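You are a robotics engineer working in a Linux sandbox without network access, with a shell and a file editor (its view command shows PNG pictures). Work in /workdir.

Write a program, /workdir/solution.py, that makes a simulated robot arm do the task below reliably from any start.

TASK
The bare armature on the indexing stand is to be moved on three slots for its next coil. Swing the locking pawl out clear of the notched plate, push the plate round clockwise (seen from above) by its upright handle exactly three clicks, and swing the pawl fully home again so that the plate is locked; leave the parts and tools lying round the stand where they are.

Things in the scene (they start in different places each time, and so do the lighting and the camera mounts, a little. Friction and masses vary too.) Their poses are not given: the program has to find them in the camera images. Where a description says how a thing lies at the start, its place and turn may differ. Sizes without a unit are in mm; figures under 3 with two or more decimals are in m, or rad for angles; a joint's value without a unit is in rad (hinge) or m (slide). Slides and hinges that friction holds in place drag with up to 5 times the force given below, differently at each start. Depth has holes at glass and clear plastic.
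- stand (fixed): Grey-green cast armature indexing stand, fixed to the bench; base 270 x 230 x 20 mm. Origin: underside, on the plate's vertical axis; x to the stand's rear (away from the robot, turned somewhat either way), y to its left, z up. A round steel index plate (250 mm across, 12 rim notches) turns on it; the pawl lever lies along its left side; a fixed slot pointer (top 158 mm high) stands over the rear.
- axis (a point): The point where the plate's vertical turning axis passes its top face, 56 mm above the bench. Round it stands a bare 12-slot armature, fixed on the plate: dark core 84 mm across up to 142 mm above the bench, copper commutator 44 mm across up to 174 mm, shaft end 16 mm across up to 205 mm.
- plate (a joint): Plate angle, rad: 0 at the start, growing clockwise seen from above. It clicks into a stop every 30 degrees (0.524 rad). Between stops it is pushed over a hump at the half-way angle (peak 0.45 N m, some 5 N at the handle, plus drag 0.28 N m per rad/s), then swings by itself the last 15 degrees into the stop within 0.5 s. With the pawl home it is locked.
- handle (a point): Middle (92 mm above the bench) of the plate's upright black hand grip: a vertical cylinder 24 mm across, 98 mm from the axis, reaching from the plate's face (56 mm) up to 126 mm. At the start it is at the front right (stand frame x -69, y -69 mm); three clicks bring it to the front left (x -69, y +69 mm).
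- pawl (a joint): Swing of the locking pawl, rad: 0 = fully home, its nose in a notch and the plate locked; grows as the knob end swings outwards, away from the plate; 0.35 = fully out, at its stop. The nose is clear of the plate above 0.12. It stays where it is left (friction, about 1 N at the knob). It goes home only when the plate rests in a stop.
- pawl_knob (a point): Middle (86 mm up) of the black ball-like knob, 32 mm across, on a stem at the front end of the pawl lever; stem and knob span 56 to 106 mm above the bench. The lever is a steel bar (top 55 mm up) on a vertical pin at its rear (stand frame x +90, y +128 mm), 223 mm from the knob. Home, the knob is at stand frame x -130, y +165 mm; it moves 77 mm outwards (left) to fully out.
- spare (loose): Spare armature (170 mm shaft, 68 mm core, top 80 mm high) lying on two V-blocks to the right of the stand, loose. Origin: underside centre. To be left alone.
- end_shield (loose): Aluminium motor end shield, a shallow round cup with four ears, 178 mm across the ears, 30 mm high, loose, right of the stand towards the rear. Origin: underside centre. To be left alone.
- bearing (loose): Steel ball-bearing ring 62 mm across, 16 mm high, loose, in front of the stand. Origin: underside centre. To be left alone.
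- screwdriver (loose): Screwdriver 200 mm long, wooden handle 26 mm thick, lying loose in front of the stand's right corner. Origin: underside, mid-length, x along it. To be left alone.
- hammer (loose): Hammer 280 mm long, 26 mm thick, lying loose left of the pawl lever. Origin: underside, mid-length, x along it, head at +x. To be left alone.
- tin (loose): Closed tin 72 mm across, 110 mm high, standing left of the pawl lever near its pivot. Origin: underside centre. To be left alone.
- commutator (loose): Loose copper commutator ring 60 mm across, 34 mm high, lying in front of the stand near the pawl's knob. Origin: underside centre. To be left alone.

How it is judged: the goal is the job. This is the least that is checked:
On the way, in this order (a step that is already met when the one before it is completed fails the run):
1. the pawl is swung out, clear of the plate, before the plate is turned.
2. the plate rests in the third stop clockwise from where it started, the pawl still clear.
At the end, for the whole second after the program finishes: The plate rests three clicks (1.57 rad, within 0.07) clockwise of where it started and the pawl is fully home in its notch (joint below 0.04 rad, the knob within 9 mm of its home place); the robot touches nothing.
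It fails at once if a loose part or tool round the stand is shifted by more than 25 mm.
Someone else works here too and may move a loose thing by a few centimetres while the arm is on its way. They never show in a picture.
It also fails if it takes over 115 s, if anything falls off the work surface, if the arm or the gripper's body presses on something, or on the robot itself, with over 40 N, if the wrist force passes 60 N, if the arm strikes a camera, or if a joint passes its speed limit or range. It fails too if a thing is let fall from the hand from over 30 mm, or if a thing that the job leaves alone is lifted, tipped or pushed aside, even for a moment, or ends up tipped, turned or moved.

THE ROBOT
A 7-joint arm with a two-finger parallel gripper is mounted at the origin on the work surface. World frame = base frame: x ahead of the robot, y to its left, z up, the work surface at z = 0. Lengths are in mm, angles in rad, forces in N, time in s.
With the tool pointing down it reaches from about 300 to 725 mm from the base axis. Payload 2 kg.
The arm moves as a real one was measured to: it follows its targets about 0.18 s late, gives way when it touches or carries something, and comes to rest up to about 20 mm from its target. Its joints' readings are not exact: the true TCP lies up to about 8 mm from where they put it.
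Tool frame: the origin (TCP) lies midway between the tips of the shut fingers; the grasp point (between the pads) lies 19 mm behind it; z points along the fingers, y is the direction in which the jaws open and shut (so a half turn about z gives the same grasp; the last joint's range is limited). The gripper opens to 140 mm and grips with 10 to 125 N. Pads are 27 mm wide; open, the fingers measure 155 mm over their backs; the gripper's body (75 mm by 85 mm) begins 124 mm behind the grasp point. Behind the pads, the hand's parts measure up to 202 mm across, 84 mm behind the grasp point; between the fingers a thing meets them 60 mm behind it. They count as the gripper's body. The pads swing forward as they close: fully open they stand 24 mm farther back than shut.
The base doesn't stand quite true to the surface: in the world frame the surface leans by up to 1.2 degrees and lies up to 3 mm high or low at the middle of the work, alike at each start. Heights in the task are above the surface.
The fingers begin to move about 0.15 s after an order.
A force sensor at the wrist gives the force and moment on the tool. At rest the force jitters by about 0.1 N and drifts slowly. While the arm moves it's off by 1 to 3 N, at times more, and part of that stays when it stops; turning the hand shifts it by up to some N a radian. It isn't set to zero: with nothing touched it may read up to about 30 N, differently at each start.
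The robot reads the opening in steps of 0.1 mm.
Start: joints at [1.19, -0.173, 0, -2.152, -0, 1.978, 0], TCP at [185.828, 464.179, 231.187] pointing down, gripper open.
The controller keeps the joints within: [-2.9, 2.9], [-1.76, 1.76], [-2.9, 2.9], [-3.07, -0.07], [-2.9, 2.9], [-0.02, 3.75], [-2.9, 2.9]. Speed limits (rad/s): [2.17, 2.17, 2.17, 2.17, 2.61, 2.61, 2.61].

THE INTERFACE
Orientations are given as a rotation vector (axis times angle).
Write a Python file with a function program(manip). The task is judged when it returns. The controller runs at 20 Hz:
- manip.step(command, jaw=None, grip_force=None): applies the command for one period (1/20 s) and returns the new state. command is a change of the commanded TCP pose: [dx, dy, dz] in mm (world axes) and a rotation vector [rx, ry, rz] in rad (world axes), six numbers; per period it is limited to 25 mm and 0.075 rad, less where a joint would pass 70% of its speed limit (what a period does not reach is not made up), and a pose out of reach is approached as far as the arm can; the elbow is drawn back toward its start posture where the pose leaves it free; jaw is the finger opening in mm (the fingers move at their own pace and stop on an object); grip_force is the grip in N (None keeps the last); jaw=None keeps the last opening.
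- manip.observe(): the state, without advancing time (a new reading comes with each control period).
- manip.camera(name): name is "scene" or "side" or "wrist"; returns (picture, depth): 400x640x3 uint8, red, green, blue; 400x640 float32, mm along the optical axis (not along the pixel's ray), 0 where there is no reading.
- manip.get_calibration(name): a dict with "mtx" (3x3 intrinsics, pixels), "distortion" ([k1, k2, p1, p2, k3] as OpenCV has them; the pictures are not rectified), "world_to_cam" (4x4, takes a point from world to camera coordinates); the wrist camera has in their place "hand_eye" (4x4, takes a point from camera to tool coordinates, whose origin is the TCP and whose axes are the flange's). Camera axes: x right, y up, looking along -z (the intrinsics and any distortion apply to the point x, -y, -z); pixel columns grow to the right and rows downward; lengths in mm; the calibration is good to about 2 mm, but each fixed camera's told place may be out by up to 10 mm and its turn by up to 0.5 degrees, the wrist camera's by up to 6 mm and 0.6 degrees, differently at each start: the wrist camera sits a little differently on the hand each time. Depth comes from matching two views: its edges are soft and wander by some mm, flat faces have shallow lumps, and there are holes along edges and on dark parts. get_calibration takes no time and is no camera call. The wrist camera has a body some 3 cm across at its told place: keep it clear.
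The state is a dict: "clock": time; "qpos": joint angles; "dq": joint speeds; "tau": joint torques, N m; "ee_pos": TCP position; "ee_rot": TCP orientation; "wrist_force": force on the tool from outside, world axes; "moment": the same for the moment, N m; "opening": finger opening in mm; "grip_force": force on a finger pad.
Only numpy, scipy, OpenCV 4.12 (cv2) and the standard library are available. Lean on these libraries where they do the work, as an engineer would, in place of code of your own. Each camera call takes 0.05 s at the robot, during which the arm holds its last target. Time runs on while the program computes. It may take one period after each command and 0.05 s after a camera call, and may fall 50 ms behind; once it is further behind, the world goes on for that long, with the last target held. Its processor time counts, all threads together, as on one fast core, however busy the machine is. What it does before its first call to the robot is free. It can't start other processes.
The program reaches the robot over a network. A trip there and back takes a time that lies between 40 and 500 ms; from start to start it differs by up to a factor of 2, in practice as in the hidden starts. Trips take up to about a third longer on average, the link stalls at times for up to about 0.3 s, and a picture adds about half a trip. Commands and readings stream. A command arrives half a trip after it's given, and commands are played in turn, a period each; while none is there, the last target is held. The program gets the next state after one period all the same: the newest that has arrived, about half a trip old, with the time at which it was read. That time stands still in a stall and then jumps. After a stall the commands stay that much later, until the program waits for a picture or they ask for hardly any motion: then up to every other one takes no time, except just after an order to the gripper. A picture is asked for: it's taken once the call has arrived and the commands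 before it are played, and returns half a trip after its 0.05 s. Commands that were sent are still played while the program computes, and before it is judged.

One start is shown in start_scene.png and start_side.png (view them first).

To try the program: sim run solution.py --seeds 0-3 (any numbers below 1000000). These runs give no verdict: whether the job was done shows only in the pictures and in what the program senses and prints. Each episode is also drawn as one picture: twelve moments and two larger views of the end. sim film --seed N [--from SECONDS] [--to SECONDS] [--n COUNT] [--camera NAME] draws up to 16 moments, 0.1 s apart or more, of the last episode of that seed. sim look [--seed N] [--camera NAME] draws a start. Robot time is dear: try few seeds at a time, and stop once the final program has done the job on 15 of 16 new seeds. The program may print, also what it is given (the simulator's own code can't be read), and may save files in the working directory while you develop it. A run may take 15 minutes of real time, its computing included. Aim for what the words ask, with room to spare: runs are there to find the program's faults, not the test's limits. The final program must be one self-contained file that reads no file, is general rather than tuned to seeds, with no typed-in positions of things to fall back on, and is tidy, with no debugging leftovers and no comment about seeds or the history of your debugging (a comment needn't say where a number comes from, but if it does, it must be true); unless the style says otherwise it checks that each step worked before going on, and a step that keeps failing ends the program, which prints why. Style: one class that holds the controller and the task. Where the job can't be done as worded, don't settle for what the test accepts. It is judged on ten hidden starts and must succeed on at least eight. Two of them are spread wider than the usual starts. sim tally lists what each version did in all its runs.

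View /workdir/start_scene.png

View /workdir/start_side.png

```bash
cd /workdir; ls -la; sim --help; sim run --help; sim look --help; sim film --help; nproc; python3 -c "import matplotlib; print(matplotlib.__version__)"
```

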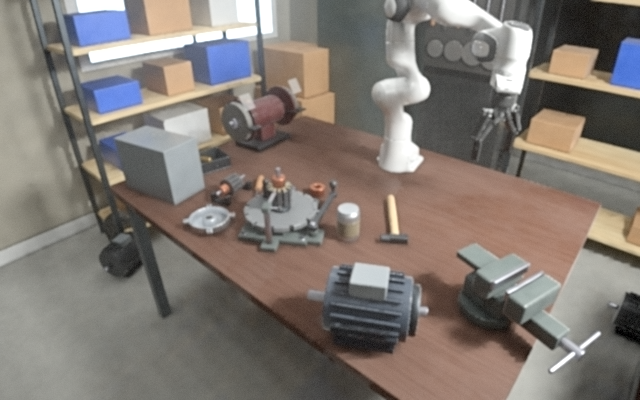

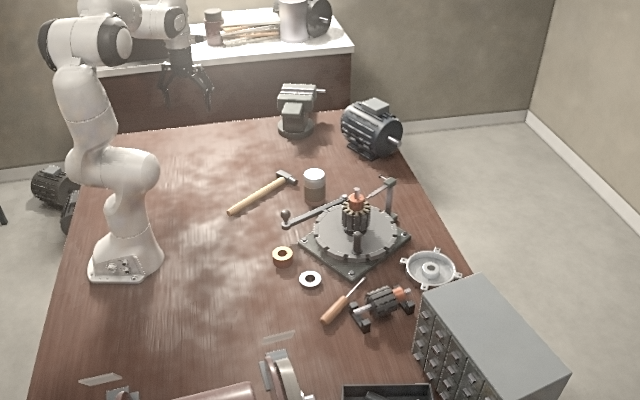

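```text
total 700
drwxr-xr-x  3 agent agent   4096 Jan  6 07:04 .
drwxr-xr-x 23 root  root    4096 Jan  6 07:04 ..
drwxr-xr-x  2 agent agent   4096 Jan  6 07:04 pics
-rw-r--r--  1 agent agent 357278 Jan  1  1970 start_scene.png
-rw-r--r--  1 agent agent 340261 Jan  1  1970 start_side.png
usage: sim [-h] {run,look,film,tally} ...

positional arguments:
  {run,look,film,tally}

options:
  -h, --help            show this help message and exit
usage: sim run [-h] [--seeds SEEDS] [--film] program

positional arguments:
  program

options:
  -h, --help     show this help message and exit
  --seeds SEEDS
  --film
usage: sim look [-h] [--seed SEED] [--camera CAMERA]

options:
  -h, --help       show this help message and exit
  --seed SEED
  --camera CAMERA
usage: sim film [-h] [--seed SEED] [--from START] [--to STOP] [--n N]
                [--camera CAMERA]

options:
  -h, --help       show this help message and exit
  --seed SEED
  --from START
  --to STOP
  --n N
  --camera CAMERA
4
Traceback (most recent call last):
  File "<string>", line 1, in <module>
    import matplotlib; print(matplotlib.__version__)
    ^^^^^^^^^^^^^^^^^
ModuleNotFoundError: No module named 'matplotlib'
```

```bash
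cd /workdir; mkdir -p dev; cat > dev/p0.py <<'E'
import numpy as np, pickle, time
def program(manip):
    np.set_printoptions(precision=3,suppress=True)
    s=manip.observe(); print(s)
    d={'s':s}
    for n in ('scene','side','wrist'):
        d[n]=(manip.camera(n),manip.get_calibration(n)); print(n,d[n][1], manip.observe()['clock'])
    pickle.dump(d,open('/workdir/dev/d0_%d.pkl'%int(time.time()*1000),'wb'))
E
sim run dev/p0.py --seeds 0-3; ls dev pics
```

```text
seed 0: ran (3.34 s)
  peaks (forces smoothed over 0.04 s; joint_speed as a share of its limit): {'wrist_N': 0.04, 'joint_speed': 0.0}
  printed:
    {'clock': 0.0, 'qpos': array([ 1.19 , -0.167,  0.   , -2.152, -0.   ,  1.978,  0.   ]), 'dq': array([-0.001, -0.001, -0.   ,  0.   ,  0.001,  0.002, -0.   ]), 'tau': array([  0.046, -26.869,  -0.055,  24.421,   0.638,   2.701,   0.096]), 'ee_pos': array([185.57 , 463.536, 228.046]), 'ee_rot': array([ 2.599,  1.759, -0.008]), 'wrist_force': array([  4.824,   9.25 , -15.492]), 'moment': array([ 0.226, -0.29 , -0.106]), 'grip_force': 0.0, 'opening': 140.04}
    scene {'mtx': array([[397.707,   0.   , 320.71 ],
           [  0.   , 397.707, 197.85 ],
           [  0.   ,   0.   ,   1.   ]]), 'distortion': array([-0.089,  0.   ,  0.   ,  0.   ,  0.   ]), 'world_to_cam': array([[   -0.676,     0.737,     0.011,   329.473],
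           [   -0.385,    -0.366,     0.847,   159.879],
           [    0.629,     0.568,     0.531, -1788.515],
           [    0.   ,     0.   ,     0.   ,     1.   ]])} 0.5
    side {'mtx': array([[511.294,   0.   , 318.183],
           [  0.   , 511.294, 208.553],
           [  0.   ,   0.   ,   1.   ]]), 'distortion': array([-0.108,  0.   ,  0.   ,  0.   ,  0.   ]), 'world_to_cam': array([[    0.985,    -0.173,     0.008,  -542.984],
           [    0.098,     0.597,     0.796,  -139.883],
           [   -0.143,    -0.784,     0.605, -1501.039],
           [    0.   ,     0.   ,     0.   ,     1.   ]])} 1.1917
    wrist {'mtx': array([[275.55 ,   0.   , 323.177],
           [  0.   , 275.55 , 198.861],
           [  0.   ,   0.   ,   1.   ]]), 'distortion': array([-0.045,  0.   ,  0.   ,  0.   ,  0.   ]), 'hand_eye': array([[   0.   ,   -0.98 ,   -0.198,  -65.239],
           [  -1.   ,   -0.   ,    0.001,   20.153],
           [  -0.001,    0.198,   -0.98 , -223.61 ],
           [   0.   ,    0.   ,    0.   ,    1.   ]])} 1.85
seed 1: ran (2.64 s)
  peaks (forces smoothed over 0.04 s; joint_speed as a share of its limit): {'wrist_N': 0.04, 'joint_speed': 0.0}
  printed:
    {'clock': 0.0, 'qpos': array([ 1.19 , -0.167,  0.   , -2.152,  0.   ,  1.978, -0.   ]), 'dq': array([-0.001, -0.   ,  0.001,  0.001,  0.001,  0.001,  0.   ]), 'tau': array([  0.052, -26.823,  -0.033,  24.475,   0.678,   2.718,   0.095]), 'ee_pos': array([185.57 , 463.537, 228.044]), 'ee_rot': array([ 2.599,  1.759, -0.008]), 'wrist_force': array([ 1.371, -8.834, -3.995]), 'moment': array([-0.094,  0.022, -0.106]), 'grip_force': 0.0, 'opening': 140.04}
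    scene {'mtx': array([[397.707,   0.   , 320.71 ],
           [  0.   , 397.707, 197.85 ],
           [  0.   ,   0.   ,   1.   ]]), 'distortion': array([-0.089,  0.   ,  0.   ,  0.   ,  0.   ]), 'world_to_cam': array([[   -0.663,     0.749,     0.008,   323.092],
           [   -0.386,    -0.351,     0.853,   176.107],
           [    0.641,     0.562,     0.522, -1763.853],
           [    0.   ,     0.   ,     0.   ,     1.   ]])} 0.3083
    side {'mtx': array([[511.294,   0.   , 318.183],
           [  0.   , 511.294, 208.553],
           [  0.   ,   0.   ,   1.   ]]), 'distortion': array([-0.108,  0.   ,  0.   ,  0.   ,  0.   ]), 'world_to_cam': array([[    0.98 ,    -0.197,    -0.019,  -538.109],
           [    0.136,     0.599,     0.789,  -161.708],
           [   -0.144,    -0.776,     0.614, -1499.909],
           [    0.   ,     0.   ,     0.   ,     1.   ]])} 0.775
    wrist {'mtx': array([[275.55 ,   0.   , 323.177],
           [  0.   , 275.55 , 198.861],
           [  0.   ,   0.   ,   1.   ]]), 'distortion': array([-0.045,  0.   ,  0.   ,  0.   ,  0.   ]), 'hand_eye': array([[   0.   ,   -0.98 ,   -0.198,  -65.24 ],
           [  -1.   ,   -0.   ,    0.001,   20.154],
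           [  -0.001,    0.198,   -0.98 , -223.611],
           [   0.   ,    0.   ,    0.   ,    1.   ]])} 1.225
seed 2: ran (2.7 s)
  peaks (forces smoothed over 0.04 s; joint_speed as a share of its limit): {'wrist_N': 0.04, 'joint_speed': 0.0}
  printed:
    {'clock': 0.0, 'qpos': array([ 1.19 , -0.167,  0.   , -2.152, -0.   ,  1.978,  0.   ]), 'dq': array([ 0.001, -0.   ,  0.001, -0.   ,  0.001,  0.001, -0.   ]), 'tau': array([  0.045, -26.865,  -0.101,  24.42 ,   0.65 ,   2.704,   0.047]), 'ee_pos': array([185.569, 463.54 , 228.046]), 'ee_rot': array([ 2.599,  1.759, -0.008]), 'wrist_force': array([ -0.361,  -3.353, -13.299]), 'moment': array([ 0.122,  0.186, -0.052]), 'grip_force': 0.0, 'opening': 140.04}
    scene {'mtx': array([[397.707,   0.   , 320.71 ],
           [  0.   , 397.707, 197.85 ],
           [  0.   ,   0.   ,   1.   ]]), 'distortion': array([-0.089,  0.   ,  0.   ,  0.   ,  0.   ]), 'world_to_cam': array([[   -0.672,     0.741,    -0.019,   350.236],
           [   -0.4  ,    -0.34 ,     0.851,   181.678],
           [    0.624,     0.58 ,     0.524, -1793.179],
           [    0.   ,     0.   ,     0.   ,     1.   ]])} 0.3167
    side {'mtx': array([[511.294,   0.   , 318.183],
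           [  0.   , 511.294, 208.553],
           [  0.   ,   0.   ,   1.   ]]), 'distortion': array([-0.108,  0.   ,  0.   ,  0.   ,  0.   ]), 'world_to_cam': array([[    0.982,    -0.186,     0.018,  -560.498],
           [    0.102,     0.616,     0.781,  -144.008],
           [   -0.156,    -0.766,     0.624, -1503.729],
           [    0.   ,     0.   ,     0.   ,     1.   ]])} 0.7917
    wrist {'mtx': array([[275.55 ,   0.   , 323.177],
           [  0.   , 275.55 , 198.861],
           [  0.   ,   0.   ,   1.   ]]), 'distortion': array([-0.045,  0.   ,  0.   ,  0.   ,  0.   ]), 'hand_eye': array([[   0.   ,   -0.98 ,   -0.198,  -65.237],
           [  -1.   ,   -0.   ,    0.001,   20.155],
           [  -0.001,    0.198,   -0.98 , -223.613],
           [   0.   ,    0.   ,    0.   ,    1.   ]])} 1.2583
seed 3: ran (2.54 s)
  peaks (forces smoothed over 0.04 s; joint_speed as a share of its limit): {'wrist_N': 0.04, 'joint_speed': 0.0}
  printed:
    {'clock': 0.0, 'qpos': array([ 1.19 , -0.167, -0.   , -2.152,  0.   ,  1.978,  0.   ]), 'dq': array([ 0.,  0.,  0., -0.,  0.,  0., -0.]), 'tau': array([  0.091, -26.846,  -0.077,  24.379,   0.649,   2.73 ,   0.105]), 'ee_pos': array([185.569, 463.538, 228.046]), 'ee_rot': array([ 2.599,  1.759, -0.008]), 'wrist_force': array([4.371, 0.002, 0.445]), 'moment': array([-0.001, -0.063, -0.037]), 'grip_force': 0.0, 'opening': 140.04}
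    scene {'mtx': array([[397.707,   0.   , 320.71 ],
           [  0.   , 397.707, 197.85 ],
           [  0.   ,   0.   ,   1.   ]]), 'distortion': array([-0.089,  0.   ,  0.   ,  0.   ,  0.   ]), 'world_to_cam': array([[   -0.673,     0.74 ,    -0.009,   354.863],
           [   -0.394,    -0.348,     0.851,   173.938],
           [    0.627,     0.576,     0.525, -1787.335],
           [    0.   ,     0.   ,     0.   ,     1.   ]])} 0.3
    side {'mtx': array([[511.294,   0.   , 318.183],
           [  0.   , 511.294, 208.553],
           [  0.   ,   0.   ,   1.   ]]), 'distortion': array([-0.108,  0.   ,  0.   ,  0.   ,  0.   ]), 'world_to_cam': array([[    0.983,    -0.185,     0.015,  -537.841],
           [    0.102,     0.605,     0.789,  -140.377],
           [   -0.155,    -0.774,     0.614, -1478.39 ],
           [    0.   ,     0.   ,     0.   ,     1.   ]])} 0.7083
    wrist {'mtx': array([[275.55 ,   0.   , 323.177],
           [  0.   , 275.55 , 198.861],
           [  0.   ,   0.   ,   1.   ]]), 'distortion': array([-0.045,  0.   ,  0.   ,  0.   ,  0.   ]), 'hand_eye': array([[   0.   ,   -0.98 ,   -0.198,  -65.239],
           [  -1.   ,   -0.   ,    0.001,   20.153],
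           [  -0.001,    0.198,   -0.98 , -223.611],
           [   0.   ,    0.   ,    0.   ,    1.   ]])} 1.0917
4 run
dev:
d0_1799219081860.pkl
d0_1799219082143.pkl
d0_1799219082246.pkl
d0_1799219082666.pkl
p0.py

pics:
```

```bash
cd /workdir; cat > dev/v0.py <<'E'
import numpy as np, pickle, glob, cv2
def cloud(depth,cal,T):
    h,w=depth.shape
    u,v=np.meshgrid(np.arange(w),np.arange(h))
    n=cv2.undistortPoints(np.stack([u,v],-1).reshape(-1,1,2).astype(np.float32),cal['mtx'],cal['distortion']).reshape(h,w,2)
    P=np.stack([n[...,0]*depth,-n[...,1]*depth,-depth],-1)
    return P@T[:3,:3].T+T[:3,3]
def top(P,rgb,ok,x0=250,x1=950,y0=-400,y1=400,res=2):
    H=int((x1-x0)/res);W=int((y1-y0)/res)
    p=P[ok];c=rgb[ok];o=np.argsort(p[:,2]);p=p[o];c=c[o]
    i=((x1-p[:,0])/res).astype(int);j=((y1-p[:,1])/res).astype(int)
    m=(i>=0)&(i<H)&(j>=0)&(j<W)&(p[:,2]<260)
    Z=np.zeros((H,W),np.uint8);Z[i[m],j[m]]=np.clip(p[m,2]+30,1,255)
    Z=cv2.dilate(Z,np.ones((2,2)))
    return cv2.applyColorMap(Z,cv2.COLORMAP_TURBO)
if __name__=='__main__':
  rows=[];r2=[]
  for f in sorted(glob.glob('dev/d0_*')):
    d=pickle.load(open(f,'rb'));r=[]
    for n in('scene','side'):
        (rgb,dep),cal=d[n]
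        P=cloud(dep,cal,np.linalg.inv(cal['world_to_cam']))
        r.append(top(P,rgb,dep>0))
    rows.append(np.vstack(r))
    r2.append(np.hstack([d['side'][0][0],d['wrist'][0][0]])[...,::-1])
  cv2.imwrite('dev/a.png',np.hstack(rows));cv2.imwrite('dev/b.png',np.vstack(r2))
E
python3 dev/v0.py
```

View /workdir/dev/a.png

View /workdir/dev/b.png

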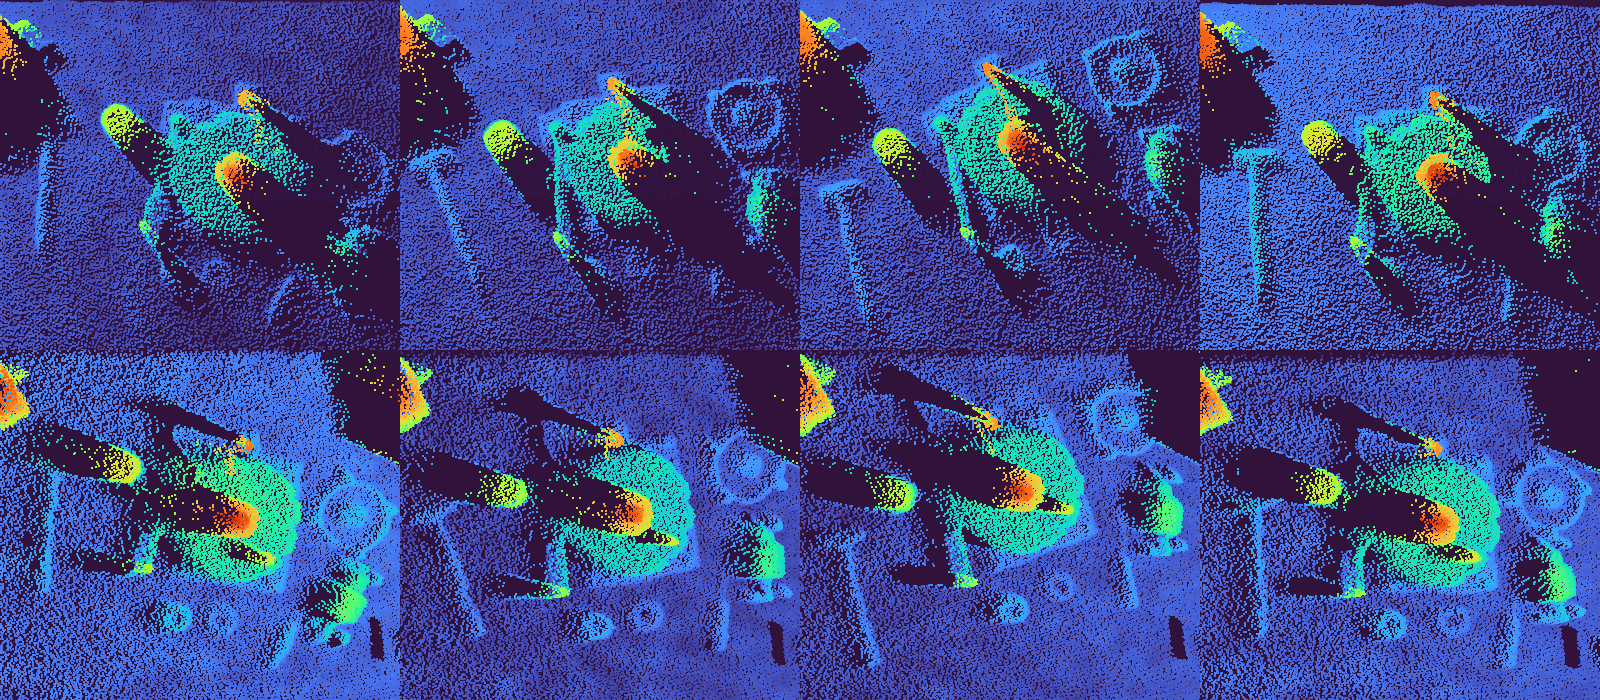

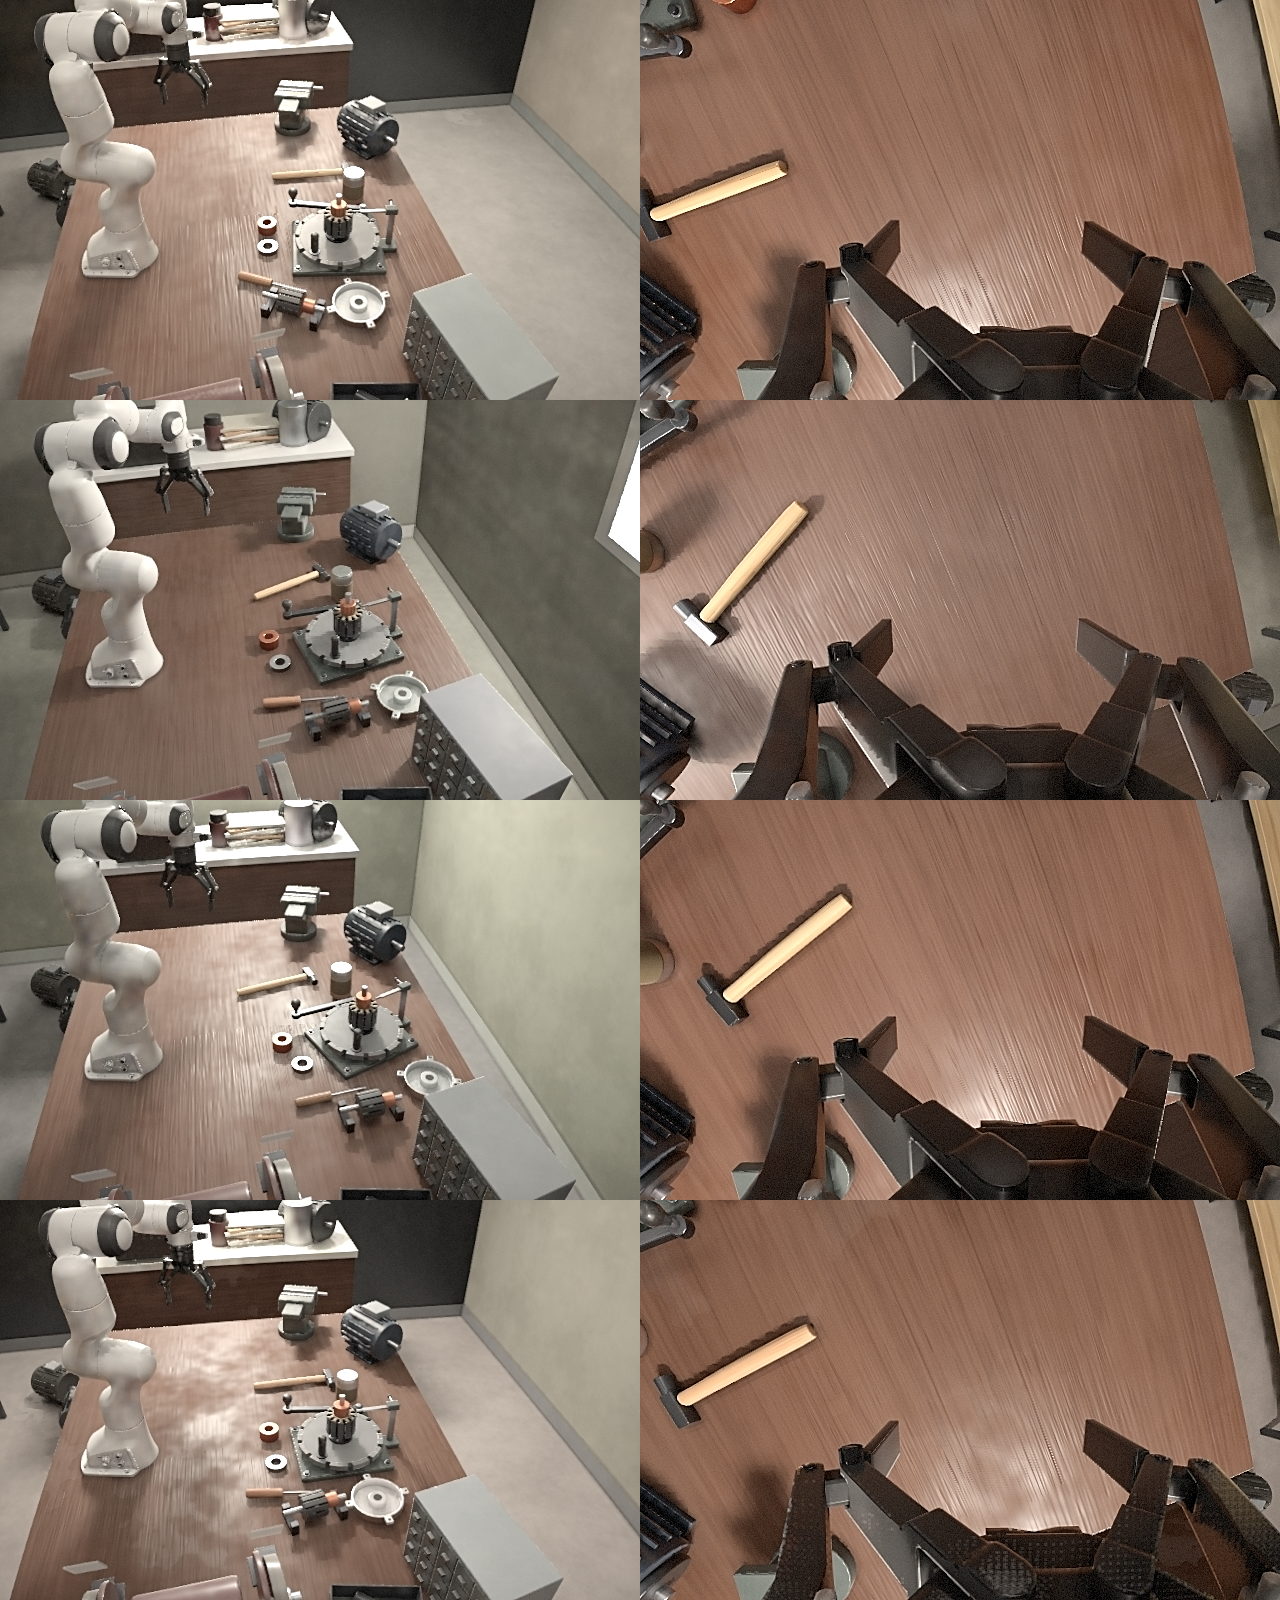

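```bash
cd /workdir; cat > dev/p1.py <<'E'
import numpy as np, pickle, time, cv2
from scipy.spatial.transform import Rotation as R
def cloud(depth,cal,T):
    v,u=np.nonzero(depth>0)
    n=cv2.undistortPoints(np.stack([u,v],-1).reshape(-1,1,2).astype(np.float32),cal['mtx'],cal['distortion']).reshape(-1,2)
    d=depth[v,u]
    return np.stack([n[:,0]*d,-n[:,1]*d,-d],-1)@T[:3,:3].T+T[:3,3]
def coarse(P):
    P=P[(P[:,0]>200)&(P[:,0]<1000)&(abs(P[:,1])<500)&(P[:,2]>-40)&(P[:,2]<260)]
    z=P[:,2]-np.median(P[P[:,2]<25,2])
    def g(m): return (np.histogram2d(P[m,0],P[m,1],[160,200],[[200,1000],[-500,500]])[0]>0).astype(np.float32)
    a=np.arange(-30,31)*5.;r=np.hypot(*np.meshgrid(a,a))
    f=lambda i,k:cv2.filter2D(i,-1,(k/k.sum()).astype(np.float32),borderType=0)
    s=f(g(abs(z-56)<14),(r>50)&(r<122))+.5*f(g((z>120)&(z<210)),r<40)-f(g(z<35),r<120)-f(g(z>90),(r>55)&(r<122))
    i,j=np.unravel_index(s.argmax(),s.shape);print('score',s.max())
    return np.array([202.5+5*i,-497.5+5*j])
def program(manip):
    np.set_printoptions(precision=1,suppress=True)
    s=manip.observe();log=[];shots=[]
    c=manip.get_calibration('side');ax=coarse(cloud(manip.camera('side')[1],c,np.linalg.inv(c['world_to_cam'])));print(ax)
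    cur=[s['ee_pos'].copy(),R.from_rotvec(s['ee_rot'])]
    def go(p,yaw,T,jaw=None,wait=30):
        r=R.from_euler('z',yaw)*R.from_euler('x',np.pi);p0,r0=cur;dr=(r*r0.inv()).as_rotvec();n=int(T*20);l=0
        for k in range(1,n+wait+1):
            t=min(k/n,1);u=t*t*(3-2*t)
            s=manip.step(np.r_[(p-p0)*(u-l),dr*(u-l)],jaw=jaw);l=u;log.append((p0+(p-p0)*u,s))
        cur[:]=[np.array(p,float),r]
        print(s['clock'],p,s['ee_pos']-p,np.degrees((R.from_rotvec(s['ee_rot'])*r.inv()).as_rotvec()),s['wrist_force'])
    def shot():
        im=manip.camera('wrist');s=manip.step(np.zeros(6));shots.append((im,s))
    go(np.r_[420,250,290],.5,1.5,wait=0)
    go(np.r_[ax+[-10,30],270],0,2);shot()
    go(np.r_[ax+[-60,30],250],1.2,2,jaw=70);shot()
    go(np.r_[ax+[-60,30],250],-1.2,3,jaw=0);shot()
    go(np.r_[ax+[-60,35],250],-1.2,.3)
    go(np.r_[ax+[-60,40],250],-1.2,.3)
    go(np.r_[ax+[-60,30],250],-1.2,.3)
    go(np.r_[ax+[-60,110],250],-1.2,3)
    go(np.r_[ax+[-140,110],250],-1.2,3)
    pickle.dump(dict(log=log,shots=shots,ax=ax,cal=manip.get_calibration('wrist')),open('/workdir/dev/d1_%d_%d.pkl'%tuple(ax),'wb'))
E
sim run dev/p1.py --seeds 0-1; ls dev pics
```

```text
seed 0: ran (32.02 s)
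  peaks (forces smoothed over 0.04 s; joint_speed as a share of its limit): {'wrist_N': 1.38, 'joint_speed': 0.46}
  printed:
    score 0.99883485
    [602.5 -72.5]
    1.9583 [420 250 290] [-93.4  97.1 -30.1] [ 0.5  0.4 17.8] [  9.6   6.3 -15.6]
    5.5167 [592.5 -42.5 270. ] [-2.   0.5 -3.9] [-0.5 -0.6 -0.8] [ 10.6   2.8 -15.2]
    9.8 [542.5 -42.5 250. ] [ 1.3  5.9 -2.7] [ 1.   1.3 -1.3] [  4.9   9.3 -15.3]
    15.2 [542.5 -42.5 250. ] [ 2.   5.4 -2.5] [0.7 0.9 0.9] [  7.4  -5.  -15.7]
    17.725 [542.5 -37.5 250. ] [ 2.2  3.4 -2.5] [0.7 0.9 0.8] [  7.4  -4.9 -15.9]
    19.5167 [542.5 -32.5 250. ] [ 2.4  2.7 -2.6] [0.7 0.9 0.8] [  7.5  -4.7 -15.6]
    21.325 [542.5 -42.5 250. ] [ 2.   6.4 -2.6] [0.5 0.9 0.3] [  8.   -4.8 -15.8]
    25.7833 [542.5  37.5 250. ] [ 1.2  3.2 -2.9] [0.3 1.  0.9] [  7.7  -4.5 -15.4]
    30.15 [462.5  37.5 250. ] [ 0.3  2.2 -2. ] [-0.   1.4  0.8] [  7.5  -4.8 -15.5]
seed 1: ran (30.93 s)
  peaks (forces smoothed over 0.04 s; joint_speed as a share of its limit): {'wrist_N': 1.38, 'joint_speed': 0.46}
  printed:
    score 1.0053002
    [622.5 -62.5]
    1.75 [420 250 290] [-70.8  72.6 -25.7] [ 0.7  0.3 13.7] [-1.3 -9.3 -5.2]
    5.3083 [612.5 -32.5 270. ] [-0.8  2.3 -4.5] [-0.1 -0.7 -0.5] [-4.7 -8.9 -3.8]
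    9.35 [562.5 -32.5 250. ] [ 1.4  6.9 -2.9] [ 1.2  1.2 -1.4] [ 1.4 -9.1 -4.1]
    14.45 [562.5 -32.5 250. ] [ 2.1  4.9 -2.7] [0.6 0.9 0.9] [-6.9 -3.7 -3.8]
    16.7583 [562.5 -27.5 250. ] [ 2.3  4.8 -2.7] [0.6 0.9 0.9] [-7.  -3.9 -4. ]
    18.5417 [562.5 -22.5 250. ] [ 2.5  4.3 -2.7] [0.6 0.9 0.8] [-6.6 -3.7 -3.8]
    20.3667 [562.5 -32.5 250. ] [ 2.2  6.3 -2.7] [0.5 0.9 0.2] [-6.5 -4.  -4.1]
    24.8417 [562.5  47.5 250. ] [ 0.3  4.  -2.8] [0.5 1.  0.9] [-6.7 -3.8 -3.6]
    29.3583 [482.5  47.5 250. ] [ 0.5  2.7 -2.2] [0.1 1.4 0.9] [-6.3 -4.  -4. ]
seed 0 drawn, picture: /workdir/pics/film_6_0.png
seed 1 drawn, picture: /workdir/pics/film_6_1.png
2 run
dev:
a.png
b.png
d0_1799219081860.pkl
d0_1799219082143.pkl
d0_1799219082246.pkl
d0_1799219082666.pkl
d1_602_-72.pkl
d1_622_-62.pkl
p0.py
p1.py
v0.py

pics:
film_6_0.png
film_6_1.png
```

```bash
cd /workdir; cat > dev/v1.py <<'E'
import sys;sys.path.insert(0,'dev')
from v0 import *
from scipy.spatial.transform import Rotation as R
for k,f in enumerate(sorted(glob.glob('dev/d1_*'))):
    d=pickle.load(open(f,'rb'));cal=d['cal'];rows=[]
    for (rgb,dep),s in d['shots']:
        T=np.eye(4);T[:3,:3]=R.from_rotvec(s['ee_rot']).as_matrix();T[:3,3]=s['ee_pos']
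        P=cloud(dep,cal,T@cal['hand_eye'])
        Z=cv2.applyColorMap(np.clip(P[...,2]+30,1,255).astype(np.uint8),cv2.COLORMAP_TURBO);Z[dep==0]=0
        rows.append(np.hstack([rgb[...,::-1],Z,top(P,rgb,dep>0,400,800,-200,200,1)]))
    cv2.imwrite('dev/a%d.png'%k,np.vstack(rows))
E
python3 dev/v1.py
```

View /workdir/dev/a0.png

View /workdir/dev/a1.png

View /workdir/pics/film_6_0.png

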